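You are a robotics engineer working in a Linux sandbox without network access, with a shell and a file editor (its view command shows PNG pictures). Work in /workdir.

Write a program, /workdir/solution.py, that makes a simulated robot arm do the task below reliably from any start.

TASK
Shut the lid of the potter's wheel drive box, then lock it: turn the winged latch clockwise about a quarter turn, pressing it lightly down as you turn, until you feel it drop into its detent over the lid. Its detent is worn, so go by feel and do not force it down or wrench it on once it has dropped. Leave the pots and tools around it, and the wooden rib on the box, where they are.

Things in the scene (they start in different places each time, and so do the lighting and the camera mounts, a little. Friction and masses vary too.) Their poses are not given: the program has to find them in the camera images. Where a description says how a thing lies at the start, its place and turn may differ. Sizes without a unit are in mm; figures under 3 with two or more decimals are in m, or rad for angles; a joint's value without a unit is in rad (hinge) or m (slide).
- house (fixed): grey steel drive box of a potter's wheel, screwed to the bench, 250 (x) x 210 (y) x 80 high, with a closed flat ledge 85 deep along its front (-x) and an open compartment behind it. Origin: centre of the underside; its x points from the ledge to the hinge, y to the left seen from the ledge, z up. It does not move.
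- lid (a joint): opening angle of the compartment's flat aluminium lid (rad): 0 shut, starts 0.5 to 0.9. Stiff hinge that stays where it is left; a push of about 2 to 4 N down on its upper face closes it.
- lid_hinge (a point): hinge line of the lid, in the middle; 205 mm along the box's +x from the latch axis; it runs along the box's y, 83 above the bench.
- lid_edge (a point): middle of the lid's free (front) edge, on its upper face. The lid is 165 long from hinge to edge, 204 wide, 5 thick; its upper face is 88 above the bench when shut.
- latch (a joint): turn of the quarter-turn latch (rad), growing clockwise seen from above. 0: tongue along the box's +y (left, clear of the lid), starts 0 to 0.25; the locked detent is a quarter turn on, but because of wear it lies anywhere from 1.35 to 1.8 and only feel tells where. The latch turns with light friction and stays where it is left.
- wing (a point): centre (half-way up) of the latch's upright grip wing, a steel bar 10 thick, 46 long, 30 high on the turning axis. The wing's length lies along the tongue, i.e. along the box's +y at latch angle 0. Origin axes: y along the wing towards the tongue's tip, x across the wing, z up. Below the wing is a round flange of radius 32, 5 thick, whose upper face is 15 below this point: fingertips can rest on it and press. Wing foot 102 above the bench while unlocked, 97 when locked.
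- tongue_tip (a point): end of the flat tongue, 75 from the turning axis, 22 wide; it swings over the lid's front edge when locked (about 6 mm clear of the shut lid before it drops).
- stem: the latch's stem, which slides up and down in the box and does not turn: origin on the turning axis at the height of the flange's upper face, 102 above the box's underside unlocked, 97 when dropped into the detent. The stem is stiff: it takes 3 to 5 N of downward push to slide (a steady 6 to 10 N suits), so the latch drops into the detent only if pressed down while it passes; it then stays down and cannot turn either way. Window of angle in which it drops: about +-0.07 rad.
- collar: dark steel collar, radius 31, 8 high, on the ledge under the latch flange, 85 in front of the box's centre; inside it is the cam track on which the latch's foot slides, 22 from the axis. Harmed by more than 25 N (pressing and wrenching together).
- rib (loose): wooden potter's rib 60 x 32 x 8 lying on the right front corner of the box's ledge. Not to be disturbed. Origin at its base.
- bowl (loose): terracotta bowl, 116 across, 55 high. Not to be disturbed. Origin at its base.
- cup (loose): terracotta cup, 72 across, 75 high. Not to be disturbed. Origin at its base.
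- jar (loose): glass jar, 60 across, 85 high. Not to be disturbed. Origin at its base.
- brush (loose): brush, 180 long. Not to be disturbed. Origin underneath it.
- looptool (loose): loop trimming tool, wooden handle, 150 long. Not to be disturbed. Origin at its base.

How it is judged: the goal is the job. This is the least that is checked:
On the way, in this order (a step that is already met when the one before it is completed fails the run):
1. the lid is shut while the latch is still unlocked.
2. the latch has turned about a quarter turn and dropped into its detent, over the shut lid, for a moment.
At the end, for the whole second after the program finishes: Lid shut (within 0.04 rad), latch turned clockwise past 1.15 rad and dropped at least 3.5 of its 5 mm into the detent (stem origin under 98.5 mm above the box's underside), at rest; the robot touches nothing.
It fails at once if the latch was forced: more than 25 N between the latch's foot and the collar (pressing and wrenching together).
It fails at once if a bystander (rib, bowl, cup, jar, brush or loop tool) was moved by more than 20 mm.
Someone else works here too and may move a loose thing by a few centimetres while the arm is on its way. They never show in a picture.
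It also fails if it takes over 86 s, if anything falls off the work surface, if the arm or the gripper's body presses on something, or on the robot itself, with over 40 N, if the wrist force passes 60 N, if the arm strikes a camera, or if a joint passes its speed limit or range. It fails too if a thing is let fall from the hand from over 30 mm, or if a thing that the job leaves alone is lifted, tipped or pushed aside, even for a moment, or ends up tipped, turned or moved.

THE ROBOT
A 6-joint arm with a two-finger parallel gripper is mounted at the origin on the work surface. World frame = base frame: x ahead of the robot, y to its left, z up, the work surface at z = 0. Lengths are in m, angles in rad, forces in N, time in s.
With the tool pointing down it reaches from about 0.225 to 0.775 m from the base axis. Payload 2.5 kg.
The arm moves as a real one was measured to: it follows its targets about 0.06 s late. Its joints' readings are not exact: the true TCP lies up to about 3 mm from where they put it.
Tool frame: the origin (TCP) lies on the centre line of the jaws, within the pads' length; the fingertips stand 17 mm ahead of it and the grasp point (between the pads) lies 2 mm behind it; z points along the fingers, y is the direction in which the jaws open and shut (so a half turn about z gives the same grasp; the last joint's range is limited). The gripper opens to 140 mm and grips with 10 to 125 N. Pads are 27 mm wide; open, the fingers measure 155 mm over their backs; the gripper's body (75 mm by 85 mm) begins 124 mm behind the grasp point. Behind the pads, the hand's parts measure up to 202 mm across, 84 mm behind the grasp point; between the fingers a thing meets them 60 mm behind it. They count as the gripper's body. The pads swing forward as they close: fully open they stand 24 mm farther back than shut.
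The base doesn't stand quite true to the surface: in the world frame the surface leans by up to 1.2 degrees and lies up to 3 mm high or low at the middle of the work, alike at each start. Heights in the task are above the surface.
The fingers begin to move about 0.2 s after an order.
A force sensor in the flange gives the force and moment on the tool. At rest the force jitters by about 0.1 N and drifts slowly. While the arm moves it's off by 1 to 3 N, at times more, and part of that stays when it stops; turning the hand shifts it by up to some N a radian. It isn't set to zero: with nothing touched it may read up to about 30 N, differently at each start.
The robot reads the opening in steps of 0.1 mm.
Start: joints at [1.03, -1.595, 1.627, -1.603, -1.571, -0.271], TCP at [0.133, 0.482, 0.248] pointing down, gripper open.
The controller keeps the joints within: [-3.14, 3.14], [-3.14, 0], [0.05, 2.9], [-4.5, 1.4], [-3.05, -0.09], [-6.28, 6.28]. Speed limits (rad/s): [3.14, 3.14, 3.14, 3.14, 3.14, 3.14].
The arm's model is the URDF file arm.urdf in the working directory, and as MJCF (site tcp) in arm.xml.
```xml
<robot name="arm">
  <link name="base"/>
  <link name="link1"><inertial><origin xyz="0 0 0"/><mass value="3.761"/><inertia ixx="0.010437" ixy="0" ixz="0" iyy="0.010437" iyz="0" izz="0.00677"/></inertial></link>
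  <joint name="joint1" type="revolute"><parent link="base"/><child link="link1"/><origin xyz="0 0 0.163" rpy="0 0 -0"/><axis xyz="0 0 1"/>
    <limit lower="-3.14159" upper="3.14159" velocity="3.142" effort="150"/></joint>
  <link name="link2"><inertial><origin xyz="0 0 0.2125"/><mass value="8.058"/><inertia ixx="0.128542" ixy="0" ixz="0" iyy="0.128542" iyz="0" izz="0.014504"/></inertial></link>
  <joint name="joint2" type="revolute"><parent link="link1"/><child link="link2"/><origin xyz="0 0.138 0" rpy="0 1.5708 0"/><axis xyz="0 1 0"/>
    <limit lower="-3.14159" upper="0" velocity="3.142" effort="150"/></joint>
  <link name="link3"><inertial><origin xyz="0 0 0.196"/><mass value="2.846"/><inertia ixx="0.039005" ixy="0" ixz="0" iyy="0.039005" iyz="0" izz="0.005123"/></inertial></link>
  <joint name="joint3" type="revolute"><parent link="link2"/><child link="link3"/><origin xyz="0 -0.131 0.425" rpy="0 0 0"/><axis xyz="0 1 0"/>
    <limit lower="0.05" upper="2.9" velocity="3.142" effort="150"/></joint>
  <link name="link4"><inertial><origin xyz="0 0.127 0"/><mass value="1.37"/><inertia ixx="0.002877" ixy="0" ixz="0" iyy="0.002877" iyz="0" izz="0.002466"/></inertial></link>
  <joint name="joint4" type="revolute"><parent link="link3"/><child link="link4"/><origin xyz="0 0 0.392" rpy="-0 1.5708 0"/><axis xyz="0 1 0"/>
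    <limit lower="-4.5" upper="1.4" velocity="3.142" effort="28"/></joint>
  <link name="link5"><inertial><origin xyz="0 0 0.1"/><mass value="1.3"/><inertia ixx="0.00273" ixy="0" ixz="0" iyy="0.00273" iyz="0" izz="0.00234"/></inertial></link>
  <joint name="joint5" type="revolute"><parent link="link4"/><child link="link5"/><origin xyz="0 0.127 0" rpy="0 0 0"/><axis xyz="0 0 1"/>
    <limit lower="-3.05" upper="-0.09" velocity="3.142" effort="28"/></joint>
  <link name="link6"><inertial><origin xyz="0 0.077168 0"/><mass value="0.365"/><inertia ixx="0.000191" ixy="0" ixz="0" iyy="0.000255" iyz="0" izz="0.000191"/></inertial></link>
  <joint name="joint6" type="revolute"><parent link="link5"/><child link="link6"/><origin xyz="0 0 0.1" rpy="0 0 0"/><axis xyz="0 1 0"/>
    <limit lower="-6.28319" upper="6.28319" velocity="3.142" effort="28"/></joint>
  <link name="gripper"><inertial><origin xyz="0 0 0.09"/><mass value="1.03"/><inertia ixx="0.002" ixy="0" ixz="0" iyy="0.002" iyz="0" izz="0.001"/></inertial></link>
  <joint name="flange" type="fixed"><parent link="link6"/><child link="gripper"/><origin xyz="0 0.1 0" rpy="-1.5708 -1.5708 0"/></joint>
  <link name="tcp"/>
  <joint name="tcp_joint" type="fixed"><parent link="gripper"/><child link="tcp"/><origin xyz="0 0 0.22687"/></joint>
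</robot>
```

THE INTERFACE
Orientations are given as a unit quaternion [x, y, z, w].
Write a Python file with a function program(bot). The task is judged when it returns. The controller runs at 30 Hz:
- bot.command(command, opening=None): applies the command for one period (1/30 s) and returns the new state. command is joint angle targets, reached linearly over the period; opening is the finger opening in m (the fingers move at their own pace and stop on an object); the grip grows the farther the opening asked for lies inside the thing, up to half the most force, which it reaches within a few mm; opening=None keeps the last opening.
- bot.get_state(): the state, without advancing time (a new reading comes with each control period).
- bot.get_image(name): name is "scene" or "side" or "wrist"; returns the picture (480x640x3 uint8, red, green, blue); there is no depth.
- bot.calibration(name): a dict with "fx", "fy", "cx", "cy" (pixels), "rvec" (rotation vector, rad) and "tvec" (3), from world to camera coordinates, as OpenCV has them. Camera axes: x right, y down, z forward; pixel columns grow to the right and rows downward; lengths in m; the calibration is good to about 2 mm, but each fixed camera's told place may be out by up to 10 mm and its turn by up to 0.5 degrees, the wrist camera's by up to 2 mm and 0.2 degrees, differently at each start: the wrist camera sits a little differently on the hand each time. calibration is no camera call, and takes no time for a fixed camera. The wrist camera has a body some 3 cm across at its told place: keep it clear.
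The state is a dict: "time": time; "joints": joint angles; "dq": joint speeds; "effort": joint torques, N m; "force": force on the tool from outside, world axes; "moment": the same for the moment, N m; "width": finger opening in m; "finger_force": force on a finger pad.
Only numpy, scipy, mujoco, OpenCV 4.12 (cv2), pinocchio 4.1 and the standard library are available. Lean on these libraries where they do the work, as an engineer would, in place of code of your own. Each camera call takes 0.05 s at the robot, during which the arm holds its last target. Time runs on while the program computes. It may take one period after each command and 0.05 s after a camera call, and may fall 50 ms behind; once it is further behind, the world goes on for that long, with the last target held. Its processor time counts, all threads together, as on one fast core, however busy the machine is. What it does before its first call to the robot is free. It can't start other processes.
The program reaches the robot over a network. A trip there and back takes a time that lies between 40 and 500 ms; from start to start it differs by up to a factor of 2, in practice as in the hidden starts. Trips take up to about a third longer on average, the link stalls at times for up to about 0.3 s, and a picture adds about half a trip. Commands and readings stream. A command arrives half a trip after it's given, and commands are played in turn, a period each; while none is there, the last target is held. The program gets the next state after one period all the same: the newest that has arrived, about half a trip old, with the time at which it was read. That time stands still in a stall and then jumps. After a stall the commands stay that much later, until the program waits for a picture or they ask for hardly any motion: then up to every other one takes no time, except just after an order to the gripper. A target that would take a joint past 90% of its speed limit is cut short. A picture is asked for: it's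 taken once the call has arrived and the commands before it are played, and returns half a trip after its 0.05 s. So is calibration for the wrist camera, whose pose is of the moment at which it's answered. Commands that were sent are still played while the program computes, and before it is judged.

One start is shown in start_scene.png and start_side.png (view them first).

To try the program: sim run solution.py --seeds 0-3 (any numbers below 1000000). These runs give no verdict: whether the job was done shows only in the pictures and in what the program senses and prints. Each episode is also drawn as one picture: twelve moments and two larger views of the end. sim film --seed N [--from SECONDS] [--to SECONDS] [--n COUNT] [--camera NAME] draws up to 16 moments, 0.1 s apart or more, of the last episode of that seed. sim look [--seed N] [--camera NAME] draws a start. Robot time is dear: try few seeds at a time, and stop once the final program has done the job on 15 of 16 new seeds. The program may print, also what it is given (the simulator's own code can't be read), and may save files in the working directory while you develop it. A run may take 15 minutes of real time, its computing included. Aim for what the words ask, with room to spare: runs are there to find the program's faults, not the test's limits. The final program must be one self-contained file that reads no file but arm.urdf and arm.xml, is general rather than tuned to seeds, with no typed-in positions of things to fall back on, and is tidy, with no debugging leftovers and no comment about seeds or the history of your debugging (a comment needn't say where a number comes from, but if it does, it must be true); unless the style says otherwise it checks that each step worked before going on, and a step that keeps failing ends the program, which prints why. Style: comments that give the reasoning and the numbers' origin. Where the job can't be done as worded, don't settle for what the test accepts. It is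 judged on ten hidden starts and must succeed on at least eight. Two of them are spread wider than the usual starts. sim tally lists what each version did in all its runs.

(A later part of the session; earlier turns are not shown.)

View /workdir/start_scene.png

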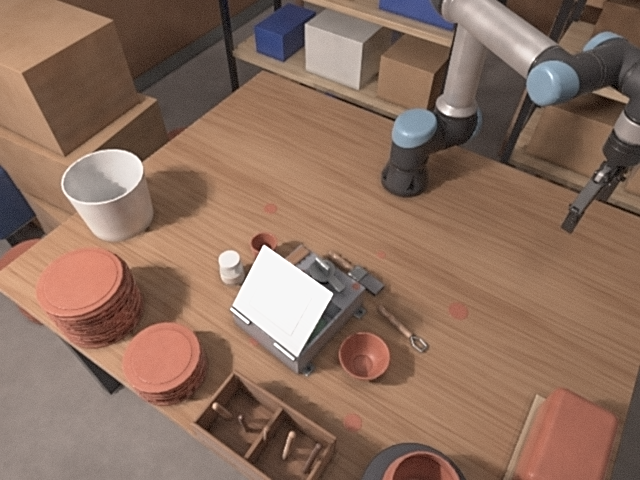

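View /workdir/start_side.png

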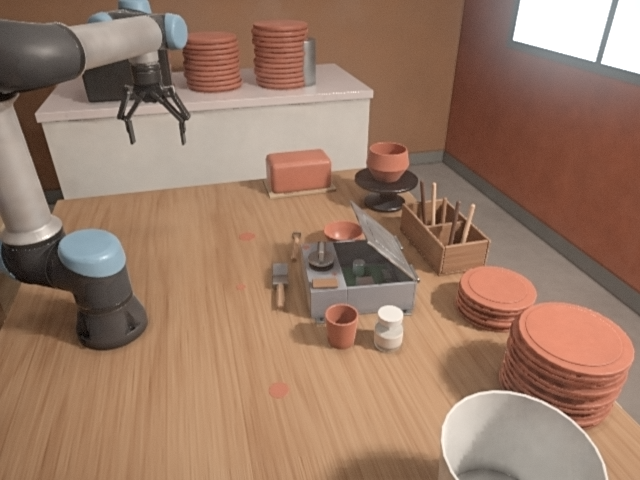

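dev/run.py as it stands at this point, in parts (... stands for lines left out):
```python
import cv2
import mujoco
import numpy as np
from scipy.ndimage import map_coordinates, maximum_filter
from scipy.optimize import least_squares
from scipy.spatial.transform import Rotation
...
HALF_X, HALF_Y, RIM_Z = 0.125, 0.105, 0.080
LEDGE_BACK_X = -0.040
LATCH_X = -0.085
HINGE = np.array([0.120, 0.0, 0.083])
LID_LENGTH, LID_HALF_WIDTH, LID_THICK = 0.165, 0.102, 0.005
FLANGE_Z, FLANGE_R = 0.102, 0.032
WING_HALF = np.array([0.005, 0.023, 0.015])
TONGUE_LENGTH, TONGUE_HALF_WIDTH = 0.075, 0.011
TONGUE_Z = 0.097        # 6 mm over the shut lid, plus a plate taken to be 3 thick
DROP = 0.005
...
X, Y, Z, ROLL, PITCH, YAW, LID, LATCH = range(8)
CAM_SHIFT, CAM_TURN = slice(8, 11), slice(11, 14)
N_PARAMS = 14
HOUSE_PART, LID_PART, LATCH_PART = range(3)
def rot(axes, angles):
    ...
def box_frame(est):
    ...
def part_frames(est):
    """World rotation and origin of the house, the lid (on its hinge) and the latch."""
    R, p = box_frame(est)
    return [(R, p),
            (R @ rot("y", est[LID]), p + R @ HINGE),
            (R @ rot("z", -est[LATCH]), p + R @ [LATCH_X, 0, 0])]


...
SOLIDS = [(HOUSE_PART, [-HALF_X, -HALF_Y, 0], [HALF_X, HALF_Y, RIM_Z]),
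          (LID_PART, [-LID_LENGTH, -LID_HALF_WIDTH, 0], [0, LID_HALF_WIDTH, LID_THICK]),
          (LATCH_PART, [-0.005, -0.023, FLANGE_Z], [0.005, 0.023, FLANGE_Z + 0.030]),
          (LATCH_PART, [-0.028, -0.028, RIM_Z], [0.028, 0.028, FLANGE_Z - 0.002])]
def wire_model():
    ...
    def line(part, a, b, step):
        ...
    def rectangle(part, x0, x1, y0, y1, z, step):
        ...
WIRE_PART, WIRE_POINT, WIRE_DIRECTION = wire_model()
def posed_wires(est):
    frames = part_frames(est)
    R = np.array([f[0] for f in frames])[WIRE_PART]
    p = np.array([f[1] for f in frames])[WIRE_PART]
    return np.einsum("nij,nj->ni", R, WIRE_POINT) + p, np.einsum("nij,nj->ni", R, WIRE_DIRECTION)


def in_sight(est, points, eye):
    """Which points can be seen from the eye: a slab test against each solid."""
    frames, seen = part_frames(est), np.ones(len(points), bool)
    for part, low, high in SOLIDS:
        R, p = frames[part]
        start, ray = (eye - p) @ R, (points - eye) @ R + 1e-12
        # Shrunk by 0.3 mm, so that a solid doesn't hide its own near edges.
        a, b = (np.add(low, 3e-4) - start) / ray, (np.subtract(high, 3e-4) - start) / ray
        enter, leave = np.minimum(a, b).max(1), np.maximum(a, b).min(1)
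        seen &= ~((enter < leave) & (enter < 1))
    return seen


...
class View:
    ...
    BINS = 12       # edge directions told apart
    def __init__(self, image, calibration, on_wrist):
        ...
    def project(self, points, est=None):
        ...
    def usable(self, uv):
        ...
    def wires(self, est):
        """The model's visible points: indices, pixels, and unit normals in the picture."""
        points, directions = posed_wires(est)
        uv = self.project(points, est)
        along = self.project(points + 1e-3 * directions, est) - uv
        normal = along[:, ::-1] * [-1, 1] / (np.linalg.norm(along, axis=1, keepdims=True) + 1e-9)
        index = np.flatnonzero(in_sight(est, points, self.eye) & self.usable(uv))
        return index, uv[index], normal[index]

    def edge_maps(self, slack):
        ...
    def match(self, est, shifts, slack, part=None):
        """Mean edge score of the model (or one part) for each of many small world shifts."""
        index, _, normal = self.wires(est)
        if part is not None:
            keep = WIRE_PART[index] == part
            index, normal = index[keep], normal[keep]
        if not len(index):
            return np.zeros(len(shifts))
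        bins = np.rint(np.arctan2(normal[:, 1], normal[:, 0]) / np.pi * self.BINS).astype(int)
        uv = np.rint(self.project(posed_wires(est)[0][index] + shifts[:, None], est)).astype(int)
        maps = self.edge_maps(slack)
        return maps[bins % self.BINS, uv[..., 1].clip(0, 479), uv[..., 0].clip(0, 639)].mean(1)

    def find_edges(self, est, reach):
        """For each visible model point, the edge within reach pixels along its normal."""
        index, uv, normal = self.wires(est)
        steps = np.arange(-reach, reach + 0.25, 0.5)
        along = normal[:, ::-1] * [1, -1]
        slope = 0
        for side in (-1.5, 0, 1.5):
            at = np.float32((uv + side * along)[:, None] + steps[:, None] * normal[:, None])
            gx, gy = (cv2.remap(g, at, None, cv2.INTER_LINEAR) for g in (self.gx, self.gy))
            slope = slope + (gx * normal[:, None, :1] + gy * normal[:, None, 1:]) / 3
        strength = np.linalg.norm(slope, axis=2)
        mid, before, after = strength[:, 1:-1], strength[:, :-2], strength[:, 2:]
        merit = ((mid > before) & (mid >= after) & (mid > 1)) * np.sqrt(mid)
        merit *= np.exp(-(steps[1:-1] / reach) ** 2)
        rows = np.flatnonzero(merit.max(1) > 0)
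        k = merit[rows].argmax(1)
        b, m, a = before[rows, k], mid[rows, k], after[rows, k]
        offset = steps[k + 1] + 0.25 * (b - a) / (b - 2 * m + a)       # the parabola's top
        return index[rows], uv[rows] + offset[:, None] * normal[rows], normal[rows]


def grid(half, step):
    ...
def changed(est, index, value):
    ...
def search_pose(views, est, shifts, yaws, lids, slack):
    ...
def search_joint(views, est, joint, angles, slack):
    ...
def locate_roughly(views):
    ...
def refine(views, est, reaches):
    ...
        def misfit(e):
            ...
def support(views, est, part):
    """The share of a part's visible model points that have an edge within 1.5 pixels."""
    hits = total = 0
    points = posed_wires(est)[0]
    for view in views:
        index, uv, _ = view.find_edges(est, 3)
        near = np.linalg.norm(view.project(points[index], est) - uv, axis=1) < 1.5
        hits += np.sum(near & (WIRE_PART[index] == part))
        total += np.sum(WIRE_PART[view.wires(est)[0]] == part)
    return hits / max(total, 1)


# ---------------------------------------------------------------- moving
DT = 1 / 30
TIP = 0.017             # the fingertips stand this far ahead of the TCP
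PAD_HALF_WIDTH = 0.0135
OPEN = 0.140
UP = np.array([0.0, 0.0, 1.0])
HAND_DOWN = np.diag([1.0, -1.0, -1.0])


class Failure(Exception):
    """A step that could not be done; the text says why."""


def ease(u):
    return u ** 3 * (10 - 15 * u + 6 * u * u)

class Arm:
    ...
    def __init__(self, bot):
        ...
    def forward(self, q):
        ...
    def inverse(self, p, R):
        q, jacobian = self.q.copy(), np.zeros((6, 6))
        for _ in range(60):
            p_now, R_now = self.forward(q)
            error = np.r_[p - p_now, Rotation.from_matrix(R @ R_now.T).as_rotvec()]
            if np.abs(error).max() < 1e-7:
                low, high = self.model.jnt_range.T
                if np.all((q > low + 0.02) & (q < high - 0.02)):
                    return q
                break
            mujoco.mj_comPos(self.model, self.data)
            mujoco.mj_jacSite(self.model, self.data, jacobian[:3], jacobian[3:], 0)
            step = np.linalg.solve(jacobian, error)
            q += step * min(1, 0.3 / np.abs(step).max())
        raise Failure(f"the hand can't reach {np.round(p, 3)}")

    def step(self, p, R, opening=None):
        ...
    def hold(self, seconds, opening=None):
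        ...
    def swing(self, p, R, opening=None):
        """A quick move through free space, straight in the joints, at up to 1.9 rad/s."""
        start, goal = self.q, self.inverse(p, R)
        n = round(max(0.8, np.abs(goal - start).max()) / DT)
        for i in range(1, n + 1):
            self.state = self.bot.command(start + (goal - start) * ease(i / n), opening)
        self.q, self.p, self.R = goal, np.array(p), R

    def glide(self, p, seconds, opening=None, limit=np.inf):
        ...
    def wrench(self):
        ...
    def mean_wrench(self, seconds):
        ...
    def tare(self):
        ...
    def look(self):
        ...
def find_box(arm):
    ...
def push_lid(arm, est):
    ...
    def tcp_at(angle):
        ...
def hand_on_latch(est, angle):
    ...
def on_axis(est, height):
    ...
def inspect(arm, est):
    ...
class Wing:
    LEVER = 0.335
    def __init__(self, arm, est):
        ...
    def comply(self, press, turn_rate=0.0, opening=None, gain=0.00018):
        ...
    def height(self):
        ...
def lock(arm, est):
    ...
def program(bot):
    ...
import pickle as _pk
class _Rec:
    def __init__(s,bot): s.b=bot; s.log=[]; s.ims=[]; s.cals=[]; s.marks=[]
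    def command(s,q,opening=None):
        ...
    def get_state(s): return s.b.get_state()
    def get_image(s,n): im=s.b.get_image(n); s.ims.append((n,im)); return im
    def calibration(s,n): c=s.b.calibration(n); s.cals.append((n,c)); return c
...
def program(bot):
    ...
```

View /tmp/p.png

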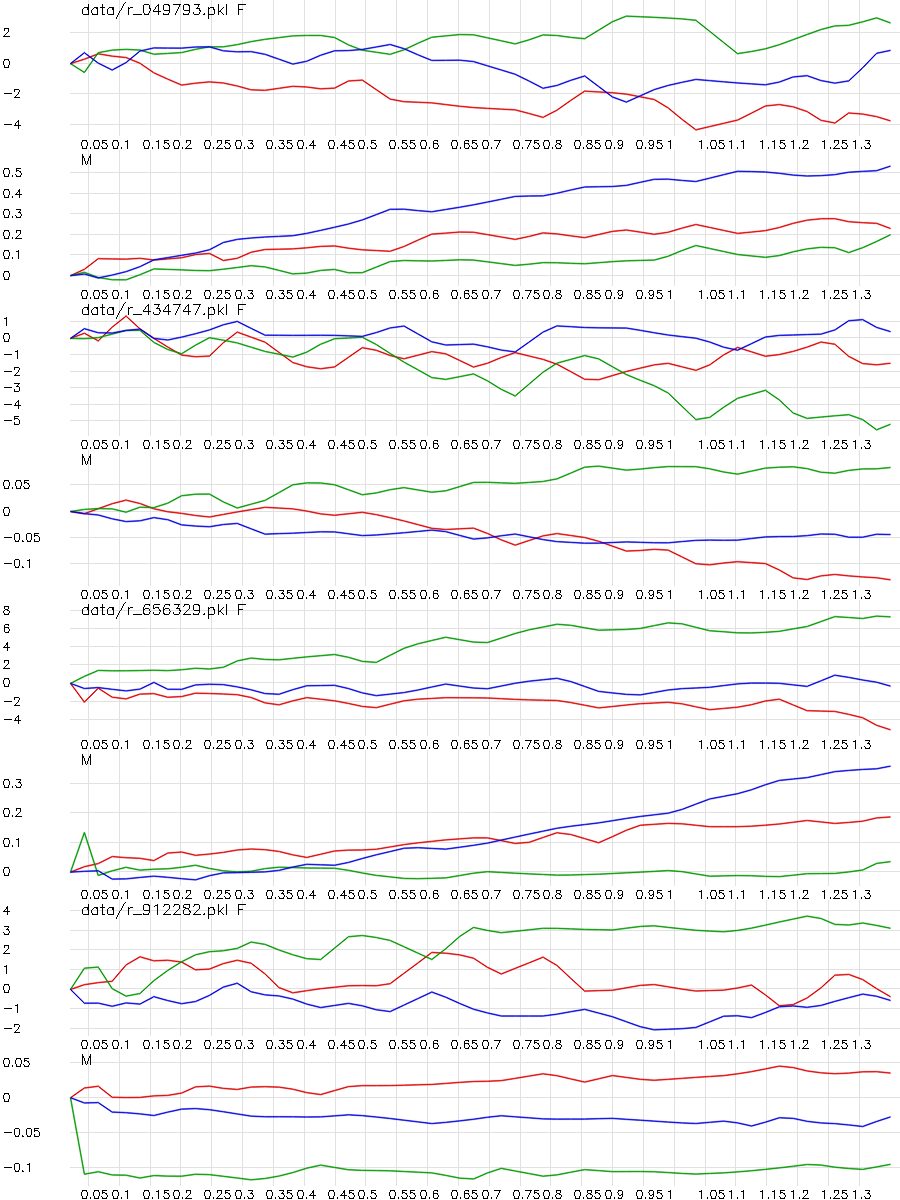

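```bash
cd /workdir; cat > solution.py <<'E'
"""Shut the lid of the potter's wheel drive box and lock its winged latch.

1. Find the box: roughly in the fixed cameras, then closely with the wrist camera, by
   fitting a wire model of the box to the edges in the pictures.
2. Push the lid along its arc with the shut fingers until it is felt to stop.
3. Hold the top of the wing, press lightly, and turn until the latch has sunk into its detent.
4. Let go gently, back off, and look at the result.

The hand works only over the lid and the latch, so it stays clear of the loose things.
Lengths are in m, angles in rad, forces in N.
"""
import cv2
import mujoco
import numpy as np
from scipy.optimize import least_squares
from scipy.spatial.transform import Rotation


class Failure(Exception):
    """A step that could not be done; the text says why."""


def rot(axes, angles):
    return Rotation.from_euler(axes, angles).as_matrix()


# ---------------------------------------------------------------- the box
# Dimensions from the task description, in the box's frame.
HALF_X, HALF_Y, RIM_Z = 0.125, 0.105, 0.080
LEDGE_BACK_X = -0.040
LATCH_X = -0.085
HINGE = np.array([0.120, 0.0, 0.083])
LID_LENGTH, LID_HALF_WIDTH, LID_THICK = 0.165, 0.102, 0.005
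FLANGE_Z, FLANGE_R = 0.102, 0.032
WING_HALF_THICK, WING_HALF_LENGTH, WING_TOP_Z = 0.005, 0.023, 0.132
TONGUE_LENGTH, TONGUE_HALF_WIDTH = 0.075, 0.011
TONGUE_Z = 0.097        # 6 mm over the shut lid, plus a plate taken to be 3 mm thick

# An estimate is one vector: the box's pose, the lid's and the latch's angles, how far the
# stem has sunk, and the error in the wrist camera's told mounting.
X, Y, Z, ROLL, PITCH, YAW, LID, LATCH, SUNK = range(9)
CAM_SHIFT, CAM_TURN = slice(9, 12), slice(12, 15)
N_PARAMS = 15
HOUSE_PART, LID_PART, LATCH_PART = range(3)

# Blocks that hide the edges behind them: part, lower corner, upper corner.
# The last one stands in for the round flange and collar.
SOLIDS = [
    (HOUSE_PART, [-HALF_X, -HALF_Y, 0], [HALF_X, HALF_Y, RIM_Z]),
    (LID_PART, [-LID_LENGTH, -LID_HALF_WIDTH, 0], [0, LID_HALF_WIDTH, LID_THICK]),
    (LATCH_PART, [-WING_HALF_THICK, -WING_HALF_LENGTH, FLANGE_Z],
     [WING_HALF_THICK, WING_HALF_LENGTH, WING_TOP_Z]),
    (LATCH_PART, [-0.028, -0.028, RIM_Z], [0.028, 0.028, FLANGE_Z - 0.002]),
]


def changed(est, index, value):
    est = est.copy()
    est[index] = value
    return est


def box_frame(est):
    return rot("xyz", est[[ROLL, PITCH, YAW]]), est[[X, Y, Z]]


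def on_latch_axis(est, height):
    R, p = box_frame(est)
    return p + R @ [LATCH_X, 0, height]


def part_frames(est):
    """World rotation and origin of the house, the lid (on its hinge) and the latch."""
    R, p = box_frame(est)
    return [(R, p),
            (R @ rot("y", est[LID]), p + R @ HINGE),
            (R @ rot("z", -est[LATCH]), p + R @ [LATCH_X, 0, -est[SUNK]])]


def wire_model():
    """Points along the box's edges: the part each is on, its place and its direction there."""
    rows = []

    def line(part, a, b, step):
        a, b = np.array(a, float), np.array(b, float)
        length = np.linalg.norm(b - a)
        n = max(2, round(length / step))
        rows.extend([part, *(a + (b - a) * (i + 0.5) / n), *((b - a) / length)] for i in range(n))

    def rectangle(part, x0, x1, half_y, z, step):
        corners = [(x0, -half_y, z), (x1, -half_y, z), (x1, half_y, z), (x0, half_y, z)]
        for i in range(4):
            line(part, corners[i - 1], corners[i], step)

    for z in (0, RIM_Z):
        rectangle(HOUSE_PART, -HALF_X, HALF_X, HALF_Y, z, 0.010)
    for x in (-HALF_X, HALF_X):
        for y in (-HALF_Y, HALF_Y):
            line(HOUSE_PART, (x, y, 0), (x, y, RIM_Z), 0.010)
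    line(HOUSE_PART, (LEDGE_BACK_X, -HALF_Y, RIM_Z), (LEDGE_BACK_X, HALF_Y, RIM_Z), 0.010)
    rectangle(LID_PART, -LID_LENGTH, 0, LID_HALF_WIDTH, LID_THICK, 0.010)
    # The latch is small and matters most, so its points lie closer together.
    rectangle(LATCH_PART, -WING_HALF_THICK, WING_HALF_THICK, WING_HALF_LENGTH, WING_TOP_Z, 0.004)
    w = TONGUE_HALF_WIDTH
    for x in (-w, w):
        line(LATCH_PART, (x, FLANGE_R + 0.003, TONGUE_Z), (x, TONGUE_LENGTH, TONGUE_Z), 0.003)
    line(LATCH_PART, (-w, TONGUE_LENGTH, TONGUE_Z), (w, TONGUE_LENGTH, TONGUE_Z), 0.003)
    for a in np.linspace(0, 2 * np.pi, 48, endpoint=False):
        c, s = np.cos(a), np.sin(a)
        rows.append([LATCH_PART, FLANGE_R * c, FLANGE_R * s, FLANGE_Z, -s, c, 0])
    rows = np.array(rows)
    return rows[:, 0].astype(int), rows[:, 1:4], rows[:, 4:7]


WIRE_PART, WIRE_POINT, WIRE_DIRECTION = wire_model()


def posed_wires(est):
    """The wire model's points and directions in the world."""
    frames = part_frames(est)
    R = np.array([f[0] for f in frames])[WIRE_PART]
    p = np.array([f[1] for f in frames])[WIRE_PART]
    return np.einsum("nij,nj->ni", R, WIRE_POINT) + p, np.einsum("nij,nj->ni", R, WIRE_DIRECTION)


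def in_sight(est, points, eye):
    """Which points can be seen from the eye: a slab test against each solid."""
    frames, seen = part_frames(est), np.ones(len(points), bool)
    for part, low, high in SOLIDS:
        R, p = frames[part]
        start, ray = (eye - p) @ R, (points - eye) @ R + 1e-12
        # Shrunk by 0.3 mm, so that a solid doesn't hide its own near edges.
        a, b = (np.add(low, 3e-4) - start) / ray, (np.subtract(high, 3e-4) - start) / ray
        enter, leave = np.minimum(a, b).max(1), np.maximum(a, b).min(1)
        seen &= ~((enter < leave) & (enter < 1))
    return seen


# ---------------------------------------------------------------- seeing
class View:
    """One calibrated picture. Edges are used because the lid mirrors the room's colours."""
    BINS = 12       # edge directions told apart

    def __init__(self, bot, camera):
        image, calibration = bot.get_image(camera), bot.calibration(camera)
        self.on_wrist = camera == "wrist"
        self.focal = np.array([calibration["fx"], calibration["fy"]])
        self.centre = np.array([calibration["cx"], calibration["cy"]])
        self.R = Rotation.from_rotvec(np.ravel(calibration["rvec"])).as_matrix()
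        self.t = np.ravel(calibration["tvec"])
        self.eye = -self.R.T @ self.t
        self.lab = cv2.cvtColor(image.astype(np.float32) / 255, cv2.COLOR_RGB2Lab)
        # Colour counts double: grain and shadows differ in lightness, steel and wood in colour.
        smooth = cv2.GaussianBlur(self.lab * np.float32([1, 2, 2]), (0, 0), 0.8)
        self.gx = cv2.Sobel(smooth, cv2.CV_32F, 1, 0, scale=1 / 8)
        self.gy = cv2.Sobel(smooth, cv2.CV_32F, 0, 1, scale=1 / 8)
        self.maps = {}

    def project(self, points, est=None):
        p = points @ self.R.T + self.t
        if self.on_wrist and est is not None:
            p = p + np.cross(est[CAM_TURN], p) + est[CAM_SHIFT]
        return p[..., :2] / np.maximum(p[..., 2:], 1e-3) * self.focal + self.centre

    def usable(self, uv):
        u, v = uv[..., 0], uv[..., 1]
        ok = (u > 4) & (u < 635) & (v > 4) & (v < 475)
        if self.on_wrist:       # the open hand fills the picture's lower corners and bottom
            ok &= (v < 265) | ((np.abs(u - 320) < 110) & (v < 385))
        return ok

    def wires(self, est):
        """The model's visible points: indices, pixels, and unit normals in the picture."""
        points, directions = posed_wires(est)
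        uv = self.project(points, est)
        along = self.project(points + 1e-3 * directions, est) - uv
        normal = along[:, ::-1] * [-1, 1] / (np.linalg.norm(along, axis=1, keepdims=True) + 1e-9)
        index = np.flatnonzero(in_sight(est, points, self.eye) & self.usable(uv))
        return index, uv[index], normal[index]

    def edge_maps(self, slack):
        """Per direction, how clearly an edge runs within slack pixels of each pixel."""
        if slack not in self.maps:
            xx, xy, yy = (cv2.transform(a * b, np.ones((1, 3))) for a, b in
                          ((self.gx, self.gx), (self.gx, self.gy), (self.gy, self.gy)))
            angles = np.arange(self.BINS) * np.pi / self.BINS
            across = [np.sqrt(np.abs(c * c * xx + 2 * c * s * xy + s * s * yy))
                      for c, s in np.float32([np.cos(angles), np.sin(angles)]).T]
            disc = cv2.getStructuringElement(cv2.MORPH_ELLIPSE, (2 * slack + 1,) * 2)
            maps = []
            for k in range(self.BINS):
                clear = np.maximum(across[k] - 2 * across[k - self.BINS // 2], 0)
                # Strong edges level off, so that a glint can't outweigh a whole faint outline.
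                near = cv2.blur(cv2.dilate(clear / (clear + 3), disc), (slack | 1,) * 2)
                maps.append(near - cv2.blur(near, (41, 41)) / 2)      # clutter scores less
            self.maps[slack] = np.array(maps)
        return self.maps[slack]

    def match(self, est, shifts, slack, part=None):
        """Mean edge score of the model (or one part) for each of many small world shifts."""
        index, _, normal = self.wires(est)
        if part is not None:
            keep = WIRE_PART[index] == part
            index, normal = index[keep], normal[keep]
        if not len(index):
            return np.zeros(len(shifts))
        bins = np.rint(np.arctan2(normal[:, 1], normal[:, 0]) / np.pi * self.BINS).astype(int)
        uv = np.rint(self.project(posed_wires(est)[0][index] + shifts[:, None], est)).astype(int)
        maps = self.edge_maps(slack)
        return maps[bins % self.BINS, uv[..., 1].clip(0, 479), uv[..., 0].clip(0, 639)].mean(1)

    def find_edges(self, est, reach):
        """For each visible model point, the edge within reach pixels along its normal."""
        index, uv, normal = self.wires(est)
        if not len(index):
            return index, uv, normal
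        steps = np.arange(-reach, reach + 0.25, 0.5)
        along = normal[:, ::-1] * [1, -1]
        slope = 0
        for side in (-1.5, 0, 1.5):
            at = np.float32((uv + side * along)[:, None] + steps[:, None] * normal[:, None])
            gx, gy = (cv2.remap(g, at, None, cv2.INTER_LINEAR) for g in (self.gx, self.gy))
            slope = slope + (gx * normal[:, None, :1] + gy * normal[:, None, 1:]) / 3
        strength = np.linalg.norm(slope, axis=2)
        mid, before, after = strength[:, 1:-1], strength[:, :-2], strength[:, 2:]
        merit = ((mid > before) & (mid >= after) & (mid > 1)) * np.sqrt(mid)
        merit *= np.exp(-(steps[1:-1] / reach) ** 2)                   # nearer is likelier
        rows = np.flatnonzero(merit.max(1) > 0)
        k = merit[rows].argmax(1)
        b, m, a = before[rows, k], mid[rows, k], after[rows, k]
        offset = steps[k + 1] + 0.25 * (b - a) / (b - 2 * m + a)       # the parabola's top
        return index[rows], uv[rows] + offset[:, None] * normal[rows], normal[rows]


def grid(half, step):
    axis = np.arange(-half, half + step / 2, step)
    return np.array([(x, y, 0) for x in axis for y in axis])


def search_pose(views, est, shifts, yaws, lids):
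    """The best score over a grid of places, yaws and lid angles, and its estimate."""
    best = (-np.inf, est)
    for yaw in yaws:
        for lid in lids:
            trial = changed(est, [YAW, LID], [yaw, lid])
            score = np.mean([v.match(trial, shifts, 4) for v in views], axis=0)
            trial[[X, Y, Z]] += shifts[score.argmax()]
            best = max(best, (score.max(), trial), key=lambda b: b[0])
    return best


def search_joint(views, est, joint, values, slack):
    """The estimate with one joint set to its best-matching value."""
    part = LID_PART if joint == LID else LATCH_PART
    scores = [sum(v.match(changed(est, joint, value), np.zeros((1, 3)), slack, part)[0]
                  for v in views) for value in values]
    return changed(est, joint, values[np.argmax(scores)])


def locate_roughly(views):
    """Places for the box, best first: grey spots within the arm's reach, ranked by their edges."""
    cells = grid(0.8, 0.02)
    radius = np.linalg.norm(cells, axis=1)
    cells = cells[(radius > 0.3) & (radius < 0.8)]
    # Points that lie inside the box however it is turned.
    core = np.array([p + [0, 0, z] for p in grid(0.07, 0.035) for z in (0.02, 0.07)])
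    greyness = np.ones(len(cells))
    for view in views:
        chroma = np.linalg.norm(view.lab[..., 1:], axis=2) / (view.lab[..., 0] + 16)
        # The wooden bench fills most of the picture, so it sets the median.
        grey = np.clip(1.5 - 1.5 * chroma / np.median(chroma), 0, 1)
        uv = view.project(cells[:, None] + core).astype(int)
        seen = grey[uv[..., 1].clip(0, 479), uv[..., 0].clip(0, 639)] * view.usable(uv)
        greyness *= seen.mean(1)
    found = []
    for _ in range(3):
        cell = cells[greyness.argmax()]
        greyness[np.linalg.norm(cells - cell, axis=1) < 0.15] = 0
        # The ledge is taken to face the robot, give or take 1.2 rad.
        yaws = np.arctan2(cell[1], cell[0]) + np.arange(-1.2, 1.21, 0.1)
        est = changed(np.zeros(N_PARAMS), [X, Y, Z], cell)
        found.append(search_pose(views, est, grid(0.06, 0.01), yaws, (0.5, 0.7, 0.9)))
    return [est for _, est in sorted(found, key=lambda f: -f[0])]


def refine(views, est, reaches, stem_free=False):
    """Least-squares fit of the model to the edges in wrist views, with shrinking reach."""
    # Priors about zero, sized after the task's bounds on the bench's height and lean and on
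    # the camera's mounting. A spread of 1 leaves a parameter free.
    spread = np.array([1, 1, 0.006, 0.012, 0.012, 1, 1, 1, 1 if stem_free else 1e-4]
                      + [0.0012] * 3 + [0.002] * 3)
    expected = np.where(spread < 1, 0, est)
    for reach in reaches:
        edges = [v.find_edges(est, reach) for v in views]

        def misfit(trial):
            points = posed_wires(trial)[0]
            pixels = np.concatenate([((v.project(points[i], trial) - uv) * normal).sum(1)
                                     for v, (i, uv, normal) in zip(views, edges)])
            # Cauchy loss, on the pixels only: shadows and loose things give stray edges.
            scale = reach / 4
            robust = np.sign(pixels) * scale * np.sqrt(np.log1p((pixels / scale) ** 2))
            # Neighbours on an edge share their errors, so each counts as good to 1.5 pixels.
            return np.r_[robust / 1.5, (trial - expected) / spread]

        est = least_squares(misfit, est, x_scale=np.minimum(spread, 0.01), max_nfev=6).x
    return est


def fits(views, est, parts):
    """Whether, for each part, half of its visible points have an edge within 1.5 pixels."""
    hits, total = np.zeros(3), np.zeros(3)
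    points = posed_wires(est)[0]
    for view in views:
        index, uv, _ = view.find_edges(est, 3)
        near = np.linalg.norm(view.project(points[index], est) - uv, axis=1) < 1.5
        hits += np.bincount(WIRE_PART[index[near]], minlength=3)
        total += np.bincount(WIRE_PART[view.wires(est)[0]], minlength=3)
    return all(hits[part] > total[part] / 2 for part in parts)


# ---------------------------------------------------------------- moving
DT = 1 / 30
TIP = 0.017             # the fingertips stand this far ahead of the TCP
PAD_HALF_WIDTH = 0.0135
OPEN = 0.140
HAND_DOWN = np.diag([1.0, -1.0, -1.0])


def ease(u):
    """Minimum-jerk progress; its top speed is 1.9 times the mean."""
    return u ** 3 * (10 - 15 * u + 6 * u * u)


class Arm:
    """Streams tool poses to the robot. q, p and R are the last target; state is the last reading."""

    def __init__(self, bot):
        self.model = mujoco.MjModel.from_xml_path("arm.xml")
        self.data = mujoco.MjData(self.model)
        self.bot = bot
        self.state = bot.get_state()
        self.q = np.array(self.state["joints"])
        self.p, self.R = self.forward(self.q)
        self.zero = np.zeros(6)
        self.dt = DT        # the step for moves by feel: 0 while the link stalls, so they wait

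    def forward(self, q):
        self.data.qpos[:] = q
        mujoco.mj_kinematics(self.model, self.data)
        return self.data.site_xpos[0].copy(), self.data.site_xmat[0].reshape(3, 3).copy()

    def inverse(self, p, R):
        q, jacobian = self.q.copy(), np.zeros((6, 6))
        low, high = self.model.jnt_range.T
        for _ in range(60):
            p_now, R_now = self.forward(q)
            error = np.r_[p - p_now, Rotation.from_matrix(R @ R_now.T).as_rotvec()]
            if np.abs(error).max() < 1e-7:
                if np.all((q > low + 0.02) & (q < high - 0.02)):
                    return q
                break
            mujoco.mj_comPos(self.model, self.data)
            mujoco.mj_jacSite(self.model, self.data, jacobian[:3], jacobian[3:], 0)
            step = np.linalg.solve(jacobian, error)
            q += step * min(1, 0.3 / np.abs(step).max())      # short steps keep the arm's posture
        raise Failure(f"the hand can't reach {np.round(p, 3)}")

    def position(self):
        """Where the TCP is by the joints' readings; under load it lags the target."""
        return self.forward(self.state["joints"])[0]

    def step(self, p, R, opening=None):
        self.q, self.p, self.R = self.inverse(p, R), np.array(p), R
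        before = self.state["time"]
        self.state = self.bot.command(self.q, opening)
        self.dt = DT if self.state["time"] > before else 0.0

    def hold(self, seconds, opening=None):
        for _ in range(round(seconds / DT)):
            self.step(self.p, self.R, opening)

    def swing(self, p, R, opening=None):
        """A quick move through free space, straight in the joints, at up to 1.9 rad/s."""
        start, goal = self.q, self.inverse(p, R)
        n = round(max(0.8, np.abs(goal - start).max()) / DT)
        for i in range(1, n + 1):
            self.state = self.bot.command(start + (goal - start) * ease(i / n), opening)
        self.q, self.p, self.R = goal, np.array(p), R

    def follow(self, path, seconds, limit=np.inf):
        """Move along path(0..1); stop and return False if the force passes the limit."""
        n = round(seconds / DT)
        for i in range(1, n + 1):
            self.step(path(ease(i / n)), self.R)
            if np.linalg.norm(self.wrench()[:3]) > limit:
                return False
        return True

    def glide(self, shift, seconds, limit=np.inf):
        start = self.p
        return self.follow(lambda u: start + u * shift, seconds, limit)

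    def wrench(self):
        return np.r_[self.state["force"], self.state["moment"]] - self.zero

    def tare(self):
        """Zero the force sensor at rest. Its zero shifts with every move, so do it close by."""
        self.hold(0.35)
        readings = []
        for _ in range(8):
            self.hold(DT)
            readings.append(self.wrench())
        self.zero = self.zero + np.mean(readings, axis=0)

    def look_at(self, est, target, distance, heading, tilt):
        """A wrist picture of a point, with the hand turned and tilted in the box's frame."""
        hand = box_frame(est)[0] @ rot("yz", [-tilt, heading]) @ HAND_DOWN
        # The camera sits on the tool's +x side: 4 cm that way, the point shows above the fingers.
        self.swing(target - hand @ [0.04, 0, distance], hand, OPEN)
        self.hold(0.5)      # for the arm to settle and the fingers to finish opening
        return View(self.bot, "wrist")


def slant_heading(est):
    """A heading for slanted views that leans the wrist aside instead of back over the base."""
    return np.copysign(0.9, est[YAW] - np.arctan2(est[Y], est[X]))


# ---------------------------------------------------------------- finding the box
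def find_box(arm):
    candidates = locate_roughly([View(arm.bot, "scene"), View(arm.bot, "side")])
    arm.glide(np.array([0, 0, 0.08]), 0.7)      # an upright lid would stand 0.25 high
    # The best guess gets a second look, from where the first one corrected it to.
    est = candidates[0]
    for fallback in [None] + candidates[1:] + [None]:
        middle = est[[X, Y, Z]] + [0, 0, 0.1]
        views = [arm.look_at(est, middle, 0.23, 0, 0.15),
                 arm.look_at(est, middle, 0.23, slant_heading(est), 0.5)]
        # The fixed cameras' told poses can put the box some 2 cm off.
        yaws = est[YAW] + np.linspace(-0.15, 0.15, 7)
        _, est = search_pose(views, est, grid(0.03, 0.005), yaws, [est[LID]])
        est = search_joint(views, est, LID, np.arange(0, 1.3, 0.03), 4)
        est = refine(views, est, (8, 5))
        est = search_joint(views, est, LATCH, np.arange(-0.2, 0.6, 0.03), 1)
        est = refine(views, est, (4, 3))
        if fits(views, est, (HOUSE_PART, LID_PART)):
            return est
        if fallback is not None:
            est = fallback
    raise Failure("nothing on the bench looks like the box")


# ---------------------------------------------------------------- the lid
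LID_PUSH_RADIUS = 0.145     # 20 mm inside the free edge, and well clear of the latch
LID_STOP_FORCE = 8.0        # twice the most that the hinge needs
LID_SHUT = 0.025            # the job allows 0.04; the pictures show a shut lid as 0 to 0.01


def push_lid(arm, est):
    """Push the lid down to its stop. Returns the point where the fingertips felt it, or None."""
    R, p = box_frame(est)
    up = R[:, 2]

    def tcp_at(angle):
        # On the sloping lid the fingertips bear with their front corners.
        contact = HINGE + rot("y", angle) @ [-LID_PUSH_RADIUS, 0, LID_THICK]
        return p + R @ (contact + [PAD_HALF_WIDTH, 0, TIP])

    # The arc starts 17 mm off the lid and ends 6 mm short, twice the arm's error in height.
    start, end = est[LID] + 0.12, 0.04
    arm.swing(tcp_at(start) + 0.04 * up, R @ HAND_DOWN, 0.0)
    arm.glide(-0.04 * up, 0.6)
    arm.tare()
    touched = None
    if arm.follow(lambda u: tcp_at(start + u * (end - start)), 1.5 + 2.5 * start, limit=15):
        # The arm gives about 12 N/mm: at 3 mm/s, 0.2 s of delay add 7 N.
        while touched is None and (arm.p - tcp_at(0)) @ up > -0.008:
            arm.step(arm.p - 0.003 * arm.dt * up, arm.R)
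            if arm.wrench()[:3] @ up > LID_STOP_FORCE:
                arm.hold(0.3)
                touched = arm.position() - TIP * up
    arm.glide(0.08 * up, 0.8)
    return touched


def inspect_latch(arm, est):
    """Two close views a quarter turn apart, which shows up the camera's mounting error."""
    flange = on_latch_axis(est, FLANGE_Z)
    # High enough for the open fingers to pass over a lid that has stayed open.
    distance = 0.08 + LID_LENGTH * np.sin(max(est[LID], 0))
    views = [arm.look_at(est, flange, distance, heading, 0)
             for heading in (0, np.pi / 2 - est[LATCH])]
    est = search_joint(views, est, LID, np.arange(0, 1.3, 0.02), 2)
    est = refine(views, est, (5, 3))
    est = search_joint(views, est, LATCH, np.arange(-0.2, 0.6, 0.02), 1)
    est = refine(views, est, (3, 2.5))
    return est, fits(views, est, (HOUSE_PART, LID_PART, LATCH_PART))


def shut_lid(arm, est):
    """Shut the lid, see that it is shut, and return the estimate to grip the latch by."""
    for _ in range(3):
        touched = push_lid(arm, est)
        seen, clear = inspect_latch(arm, est if touched is None else changed(est, LID, 0))
        if not clear:
            why = "the box and its latch can't be made out from close up"
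        elif touched is None or seen[LID] > LID_SHUT:
            why = f"the lid won't shut: it stands at {seen[LID]:.2f} rad"
            est = seen
        else:
            # The pictures are up to 3 mm off in height; the touch on the shut lid is better.
            R, p = box_frame(seen)
            seen[Z] += (touched - p) @ R[:, 2] - HINGE[2] - LID_THICK
            return seen
    raise Failure(why)


# ---------------------------------------------------------------- the latch
# The stem, 16 mm thick, stands up through the foot of the wing and doesn't turn: pads that
# reach down to within 5 mm of the flange clamp it like a brake. So they hold the wing's top
# 13 mm and press through friction.
GRIP_HEIGHT = FLANGE_Z + 0.017
CLEAR_OPENING = 0.030       # 10 mm to spare on each side of the wing
GRIP_OPENING = 0.007        # 3 mm inside the wing, which gives about 30 N
PRESS, FIRM_PRESS = 8.5, 10.0       # within the 6 to 10 N that suit the stem
# The detent lies from 1.35 to 1.8, and its rounded lip starts about 0.2 before its middle.
SEARCH_FROM, SEARCH_TO = 1.1, 1.92
ON_LIP, DROPPED = 0.0007, 0.004     # depths; the whole drop is 5 mm
WRENCH_LIMIT = 0.25         # N m; 11 N at the foot, 22 mm out, against the 25 N that harm
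DEADLINE = 76.0             # s; leaves time to let go and back off within the 86 s


class Latch:
    """Handles the latch by feel: the hand sets the turn and yields in all three directions."""
    LEVER = 0.335           # from the point that the sensor's moments refer to, down to the grip
    # m/s per N. Against the arm's 7 to 12 N/mm these settle in half a second or so, which is
    # slow enough for the 0.2 s from order to reading.
    PRESS_GAIN, SIDE_GAIN = 0.00022, 0.00018

    def __init__(self, arm, est):
        self.arm, self.est = arm, est
        self.box = box_frame(est)[0]
        self.up = self.box[:, 2]
        self.angle = est[LATCH]
        self.press = self.torque = 0.0      # smoothed readings; torque resists a clockwise turn
        self.track_height = None            # the hand's height with the foot on the level track

    def hand(self):
        """The jaws across the wing, the camera over the tongue."""
        return self.box @ rot("z", np.pi / 2 - self.angle) @ HAND_DOWN

    def depth(self):
        return self.track_height - self.arm.position() @ self.up

    def comply(self, press, turn_rate=0.0, opening=None):
        """One control period."""
        arm, wrench = self.arm, self.arm.wrench()
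        self.press += 0.5 * (wrench[:3] @ self.up - self.press)
        self.torque += 0.5 * (wrench[3:] @ self.up - self.torque)
        # The sideways force is taken from the moments: read directly, it shifts by several N
        # as the hand turns.
        sideways = np.cross(self.up, wrench[3:]) / self.LEVER
        velocity = self.SIDE_GAIN * sideways + self.PRESS_GAIN * (self.press - press) * self.up
        self.angle += turn_rate * arm.dt
        arm.step(arm.p + velocity * arm.dt, self.hand(), opening)

    def take_hold(self):
        arm = self.arm
        for raised in (0.0, 0.004):         # the second try is higher, in case of the stem
            arm.swing(on_latch_axis(self.est, GRIP_HEIGHT + raised + TIP + 0.03), self.hand(),
                      CLEAR_OPENING)
            arm.tare()
            if not arm.glide(-0.03 * self.up, 1.3, limit=8):
                arm.glide(0.03 * self.up, 0.6)
                continue
            arm.tare()
            # Close slowly, so that the hand has time to centre itself on the wing.
            for opening in np.r_[np.linspace(0.016, GRIP_OPENING, 45), [GRIP_OPENING] * 20]:
                self.comply(0, opening=opening)
            # On the wing the pads read about 30 N; on the thicker stem, 60 N.
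            if 15 < arm.state["finger_force"] < 48:
                return
            self.let_go()
        raise Failure("the fingers can't get hold of the latch's wing")

    def bear_down(self, press):
        """Press without turning until the latch bears the force and has stopped sinking."""
        heights = []
        for _ in range(round(6 / DT)):
            self.comply(press)
            heights.append(self.arm.position() @ self.up)
            if len(heights) > 15 and self.press > press - 1.5 and heights[-15] - heights[-1] < 1e-4:
                return
        raise Failure("the wing slips through the fingers when pressed")

    def sweep(self, end, press):
        """Turn towards an angle while pressing. True once the latch has dropped."""
        direction, start = np.sign(end - self.angle), self.angle
        rate = free_torque = 0.0
        while direction * (end - self.angle) > 0:
            if self.arm.state["time"] > DEADLINE:
                raise Failure("time ran out before the latch dropped")
            if self.depth() > DROPPED:
                return True
            # The torque's zero shifts by up to 0.5 N m per rad of turn, whereas a stop winds the
            # hand up ten times as fast. So judge the torque against a level that can only creep
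            # up, starting once the first 0.04 rad have taken up the friction.
            torque = direction * self.torque
            free_torque = min(torque, free_torque + 0.7 * rate * DT)
            if abs(self.angle - start) < 0.04:
                free_torque = torque
            if torque - free_torque > WRENCH_LIMIT:
                return False
            # Quick up to where the detent may begin. From there, slow enough that even half a
            # second's delay is a third of its window; slower again once the foot is on the lip.
            top_rate = np.clip(0.1 + 1.5 * (SEARCH_FROM - self.angle), 0.1, 0.4)
            if self.depth() > ON_LIP:
                top_rate = 0.05
            # Turn only while the latch bears the press. When it is free to sink, the force sags
            # to the stem's 3 to 5 N and the turn waits for it.
            borne = np.clip((self.press - (press - 2.2)) / 1.5, 0, 1)
            rate = min(top_rate * borne, rate + 0.6 * DT)
            self.comply(press, direction * rate)
        return False

    def lock(self):
        self.bear_down(PRESS)
        self.track_height = self.arm.position() @ self.up
        # If the detent is passed or the turn meets a stop, search back and forth, more firmly.
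        for end, press in ((SEARCH_TO, PRESS), (SEARCH_FROM, FIRM_PRESS), (SEARCH_TO, FIRM_PRESS)):
            if self.sweep(end, press):
                self.bear_down(PRESS)
                print(f"Felt the latch drop {self.depth() * 1000:.1f} mm at {self.angle:.2f} rad.")
                return
        raise Failure("the latch didn't drop into a detent")

    def let_go(self):
        # The pads swing back as they open. Done quickly that tugs upwards harder than the stem
        # holds, so ease off while still leaning on the latch.
        for opening in np.linspace(GRIP_OPENING, 0.012, 30):
            self.comply(3, opening=opening)
        self.arm.hold(0.7, CLEAR_OPENING)
        self.arm.glide(0.05 * self.up, 0.9)


def lock_latch(arm, est):
    """Lock the latch and return the estimate with the angle that it was left at."""
    latch = Latch(arm, est)
    latch.take_hold()
    try:
        latch.lock()
    finally:
        latch.let_go()
    return changed(est, LATCH, latch.angle)


def confirm(arm, est):
    """Look at the result from above and at a slant, where the latch's height shows."""
    flange = on_latch_axis(est, FLANGE_Z)
    views = [arm.look_at(est, flange, 0.10, 0, 0),
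             arm.look_at(est, flange, 0.15, slant_heading(est), 0.6)]
    est = search_joint(views, est, SUNK, np.arange(0, 0.0061, 0.0005), 1)
    est = search_joint(views, est, LATCH, est[LATCH] + np.arange(-0.3, 0.31, 0.02), 1)
    est = refine(views, est, (4, 3, 2.5), stem_free=True)
    seen = (f"lid at {est[LID]:.3f} rad, latch at {est[LATCH]:.2f} rad, "
            f"{est[SUNK] * 1000:.1f} mm down")
    if not fits(views, est, (HOUSE_PART, LID_PART, LATCH_PART)):
        raise Failure("the result can't be made out in the pictures")
    # The pictures only tell up from down, so the line is drawn at half the drop.
    if est[LID] > LID_SHUT or est[LATCH] < 1.15 or est[SUNK] < 0.0025:
        raise Failure(f"the box doesn't look locked: {seen}")
    print(f"Locked. Seen: {seen}.")


def program(bot):
    arm = Arm(bot)
    try:
        est = find_box(arm)
        est = shut_lid(arm, est)
        est = lock_latch(arm, est)
        confirm(arm, est)
    except Failure as failure:
        print(f"Stopped: {failure}.")
E
cat solution.py dev/rec.py > dev/run.py; sim run dev/run.py --seeds 6-8
```

```text
seed 6: ran (55.3 s, 4.58 s of it while the program computed)
  peaks (forces smoothed over 0.04 s; joint_speed as a share of its limit): {'wrist_N': 18.01, 'joint_speed': 0.6}
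  printed:
    Felt the latch drop 4.8 mm at 1.54 rad.
    Locked. Seen: lid at 0.001 rad, latch at 1.55 rad, 4.7 mm down.
    tag 656329
seed 7: ran (50.08 s, 4.76 s of it while the program computed)
  peaks (forces smoothed over 0.04 s; joint_speed as a share of its limit): {'wrist_N': 13.9, 'joint_speed': 0.6}
  printed:
    Felt the latch drop 4.8 mm at 1.27 rad.
    Locked. Seen: lid at 0.002 rad, latch at 1.29 rad, 5.5 mm down.
    tag 804151
seed 8: ran (52.39 s, 4.31 s of it while the program computed)
  peaks (forces smoothed over 0.04 s; joint_speed as a share of its limit): {'wrist_N': 15.52, 'joint_speed': 0.6}
  printed:
    Felt the latch drop 4.1 mm at 1.43 rad.
    Locked. Seen: lid at 0.006 rad, latch at 1.46 rad, 5.3 mm down.
    tag 809523
seed 6 drawn, picture: /workdir/pics/film_11_6.png
seed 7 drawn, picture: /workdir/pics/film_11_7.png
seed 8 drawn, picture: /workdir/pics/film_11_8.png
3 run
```

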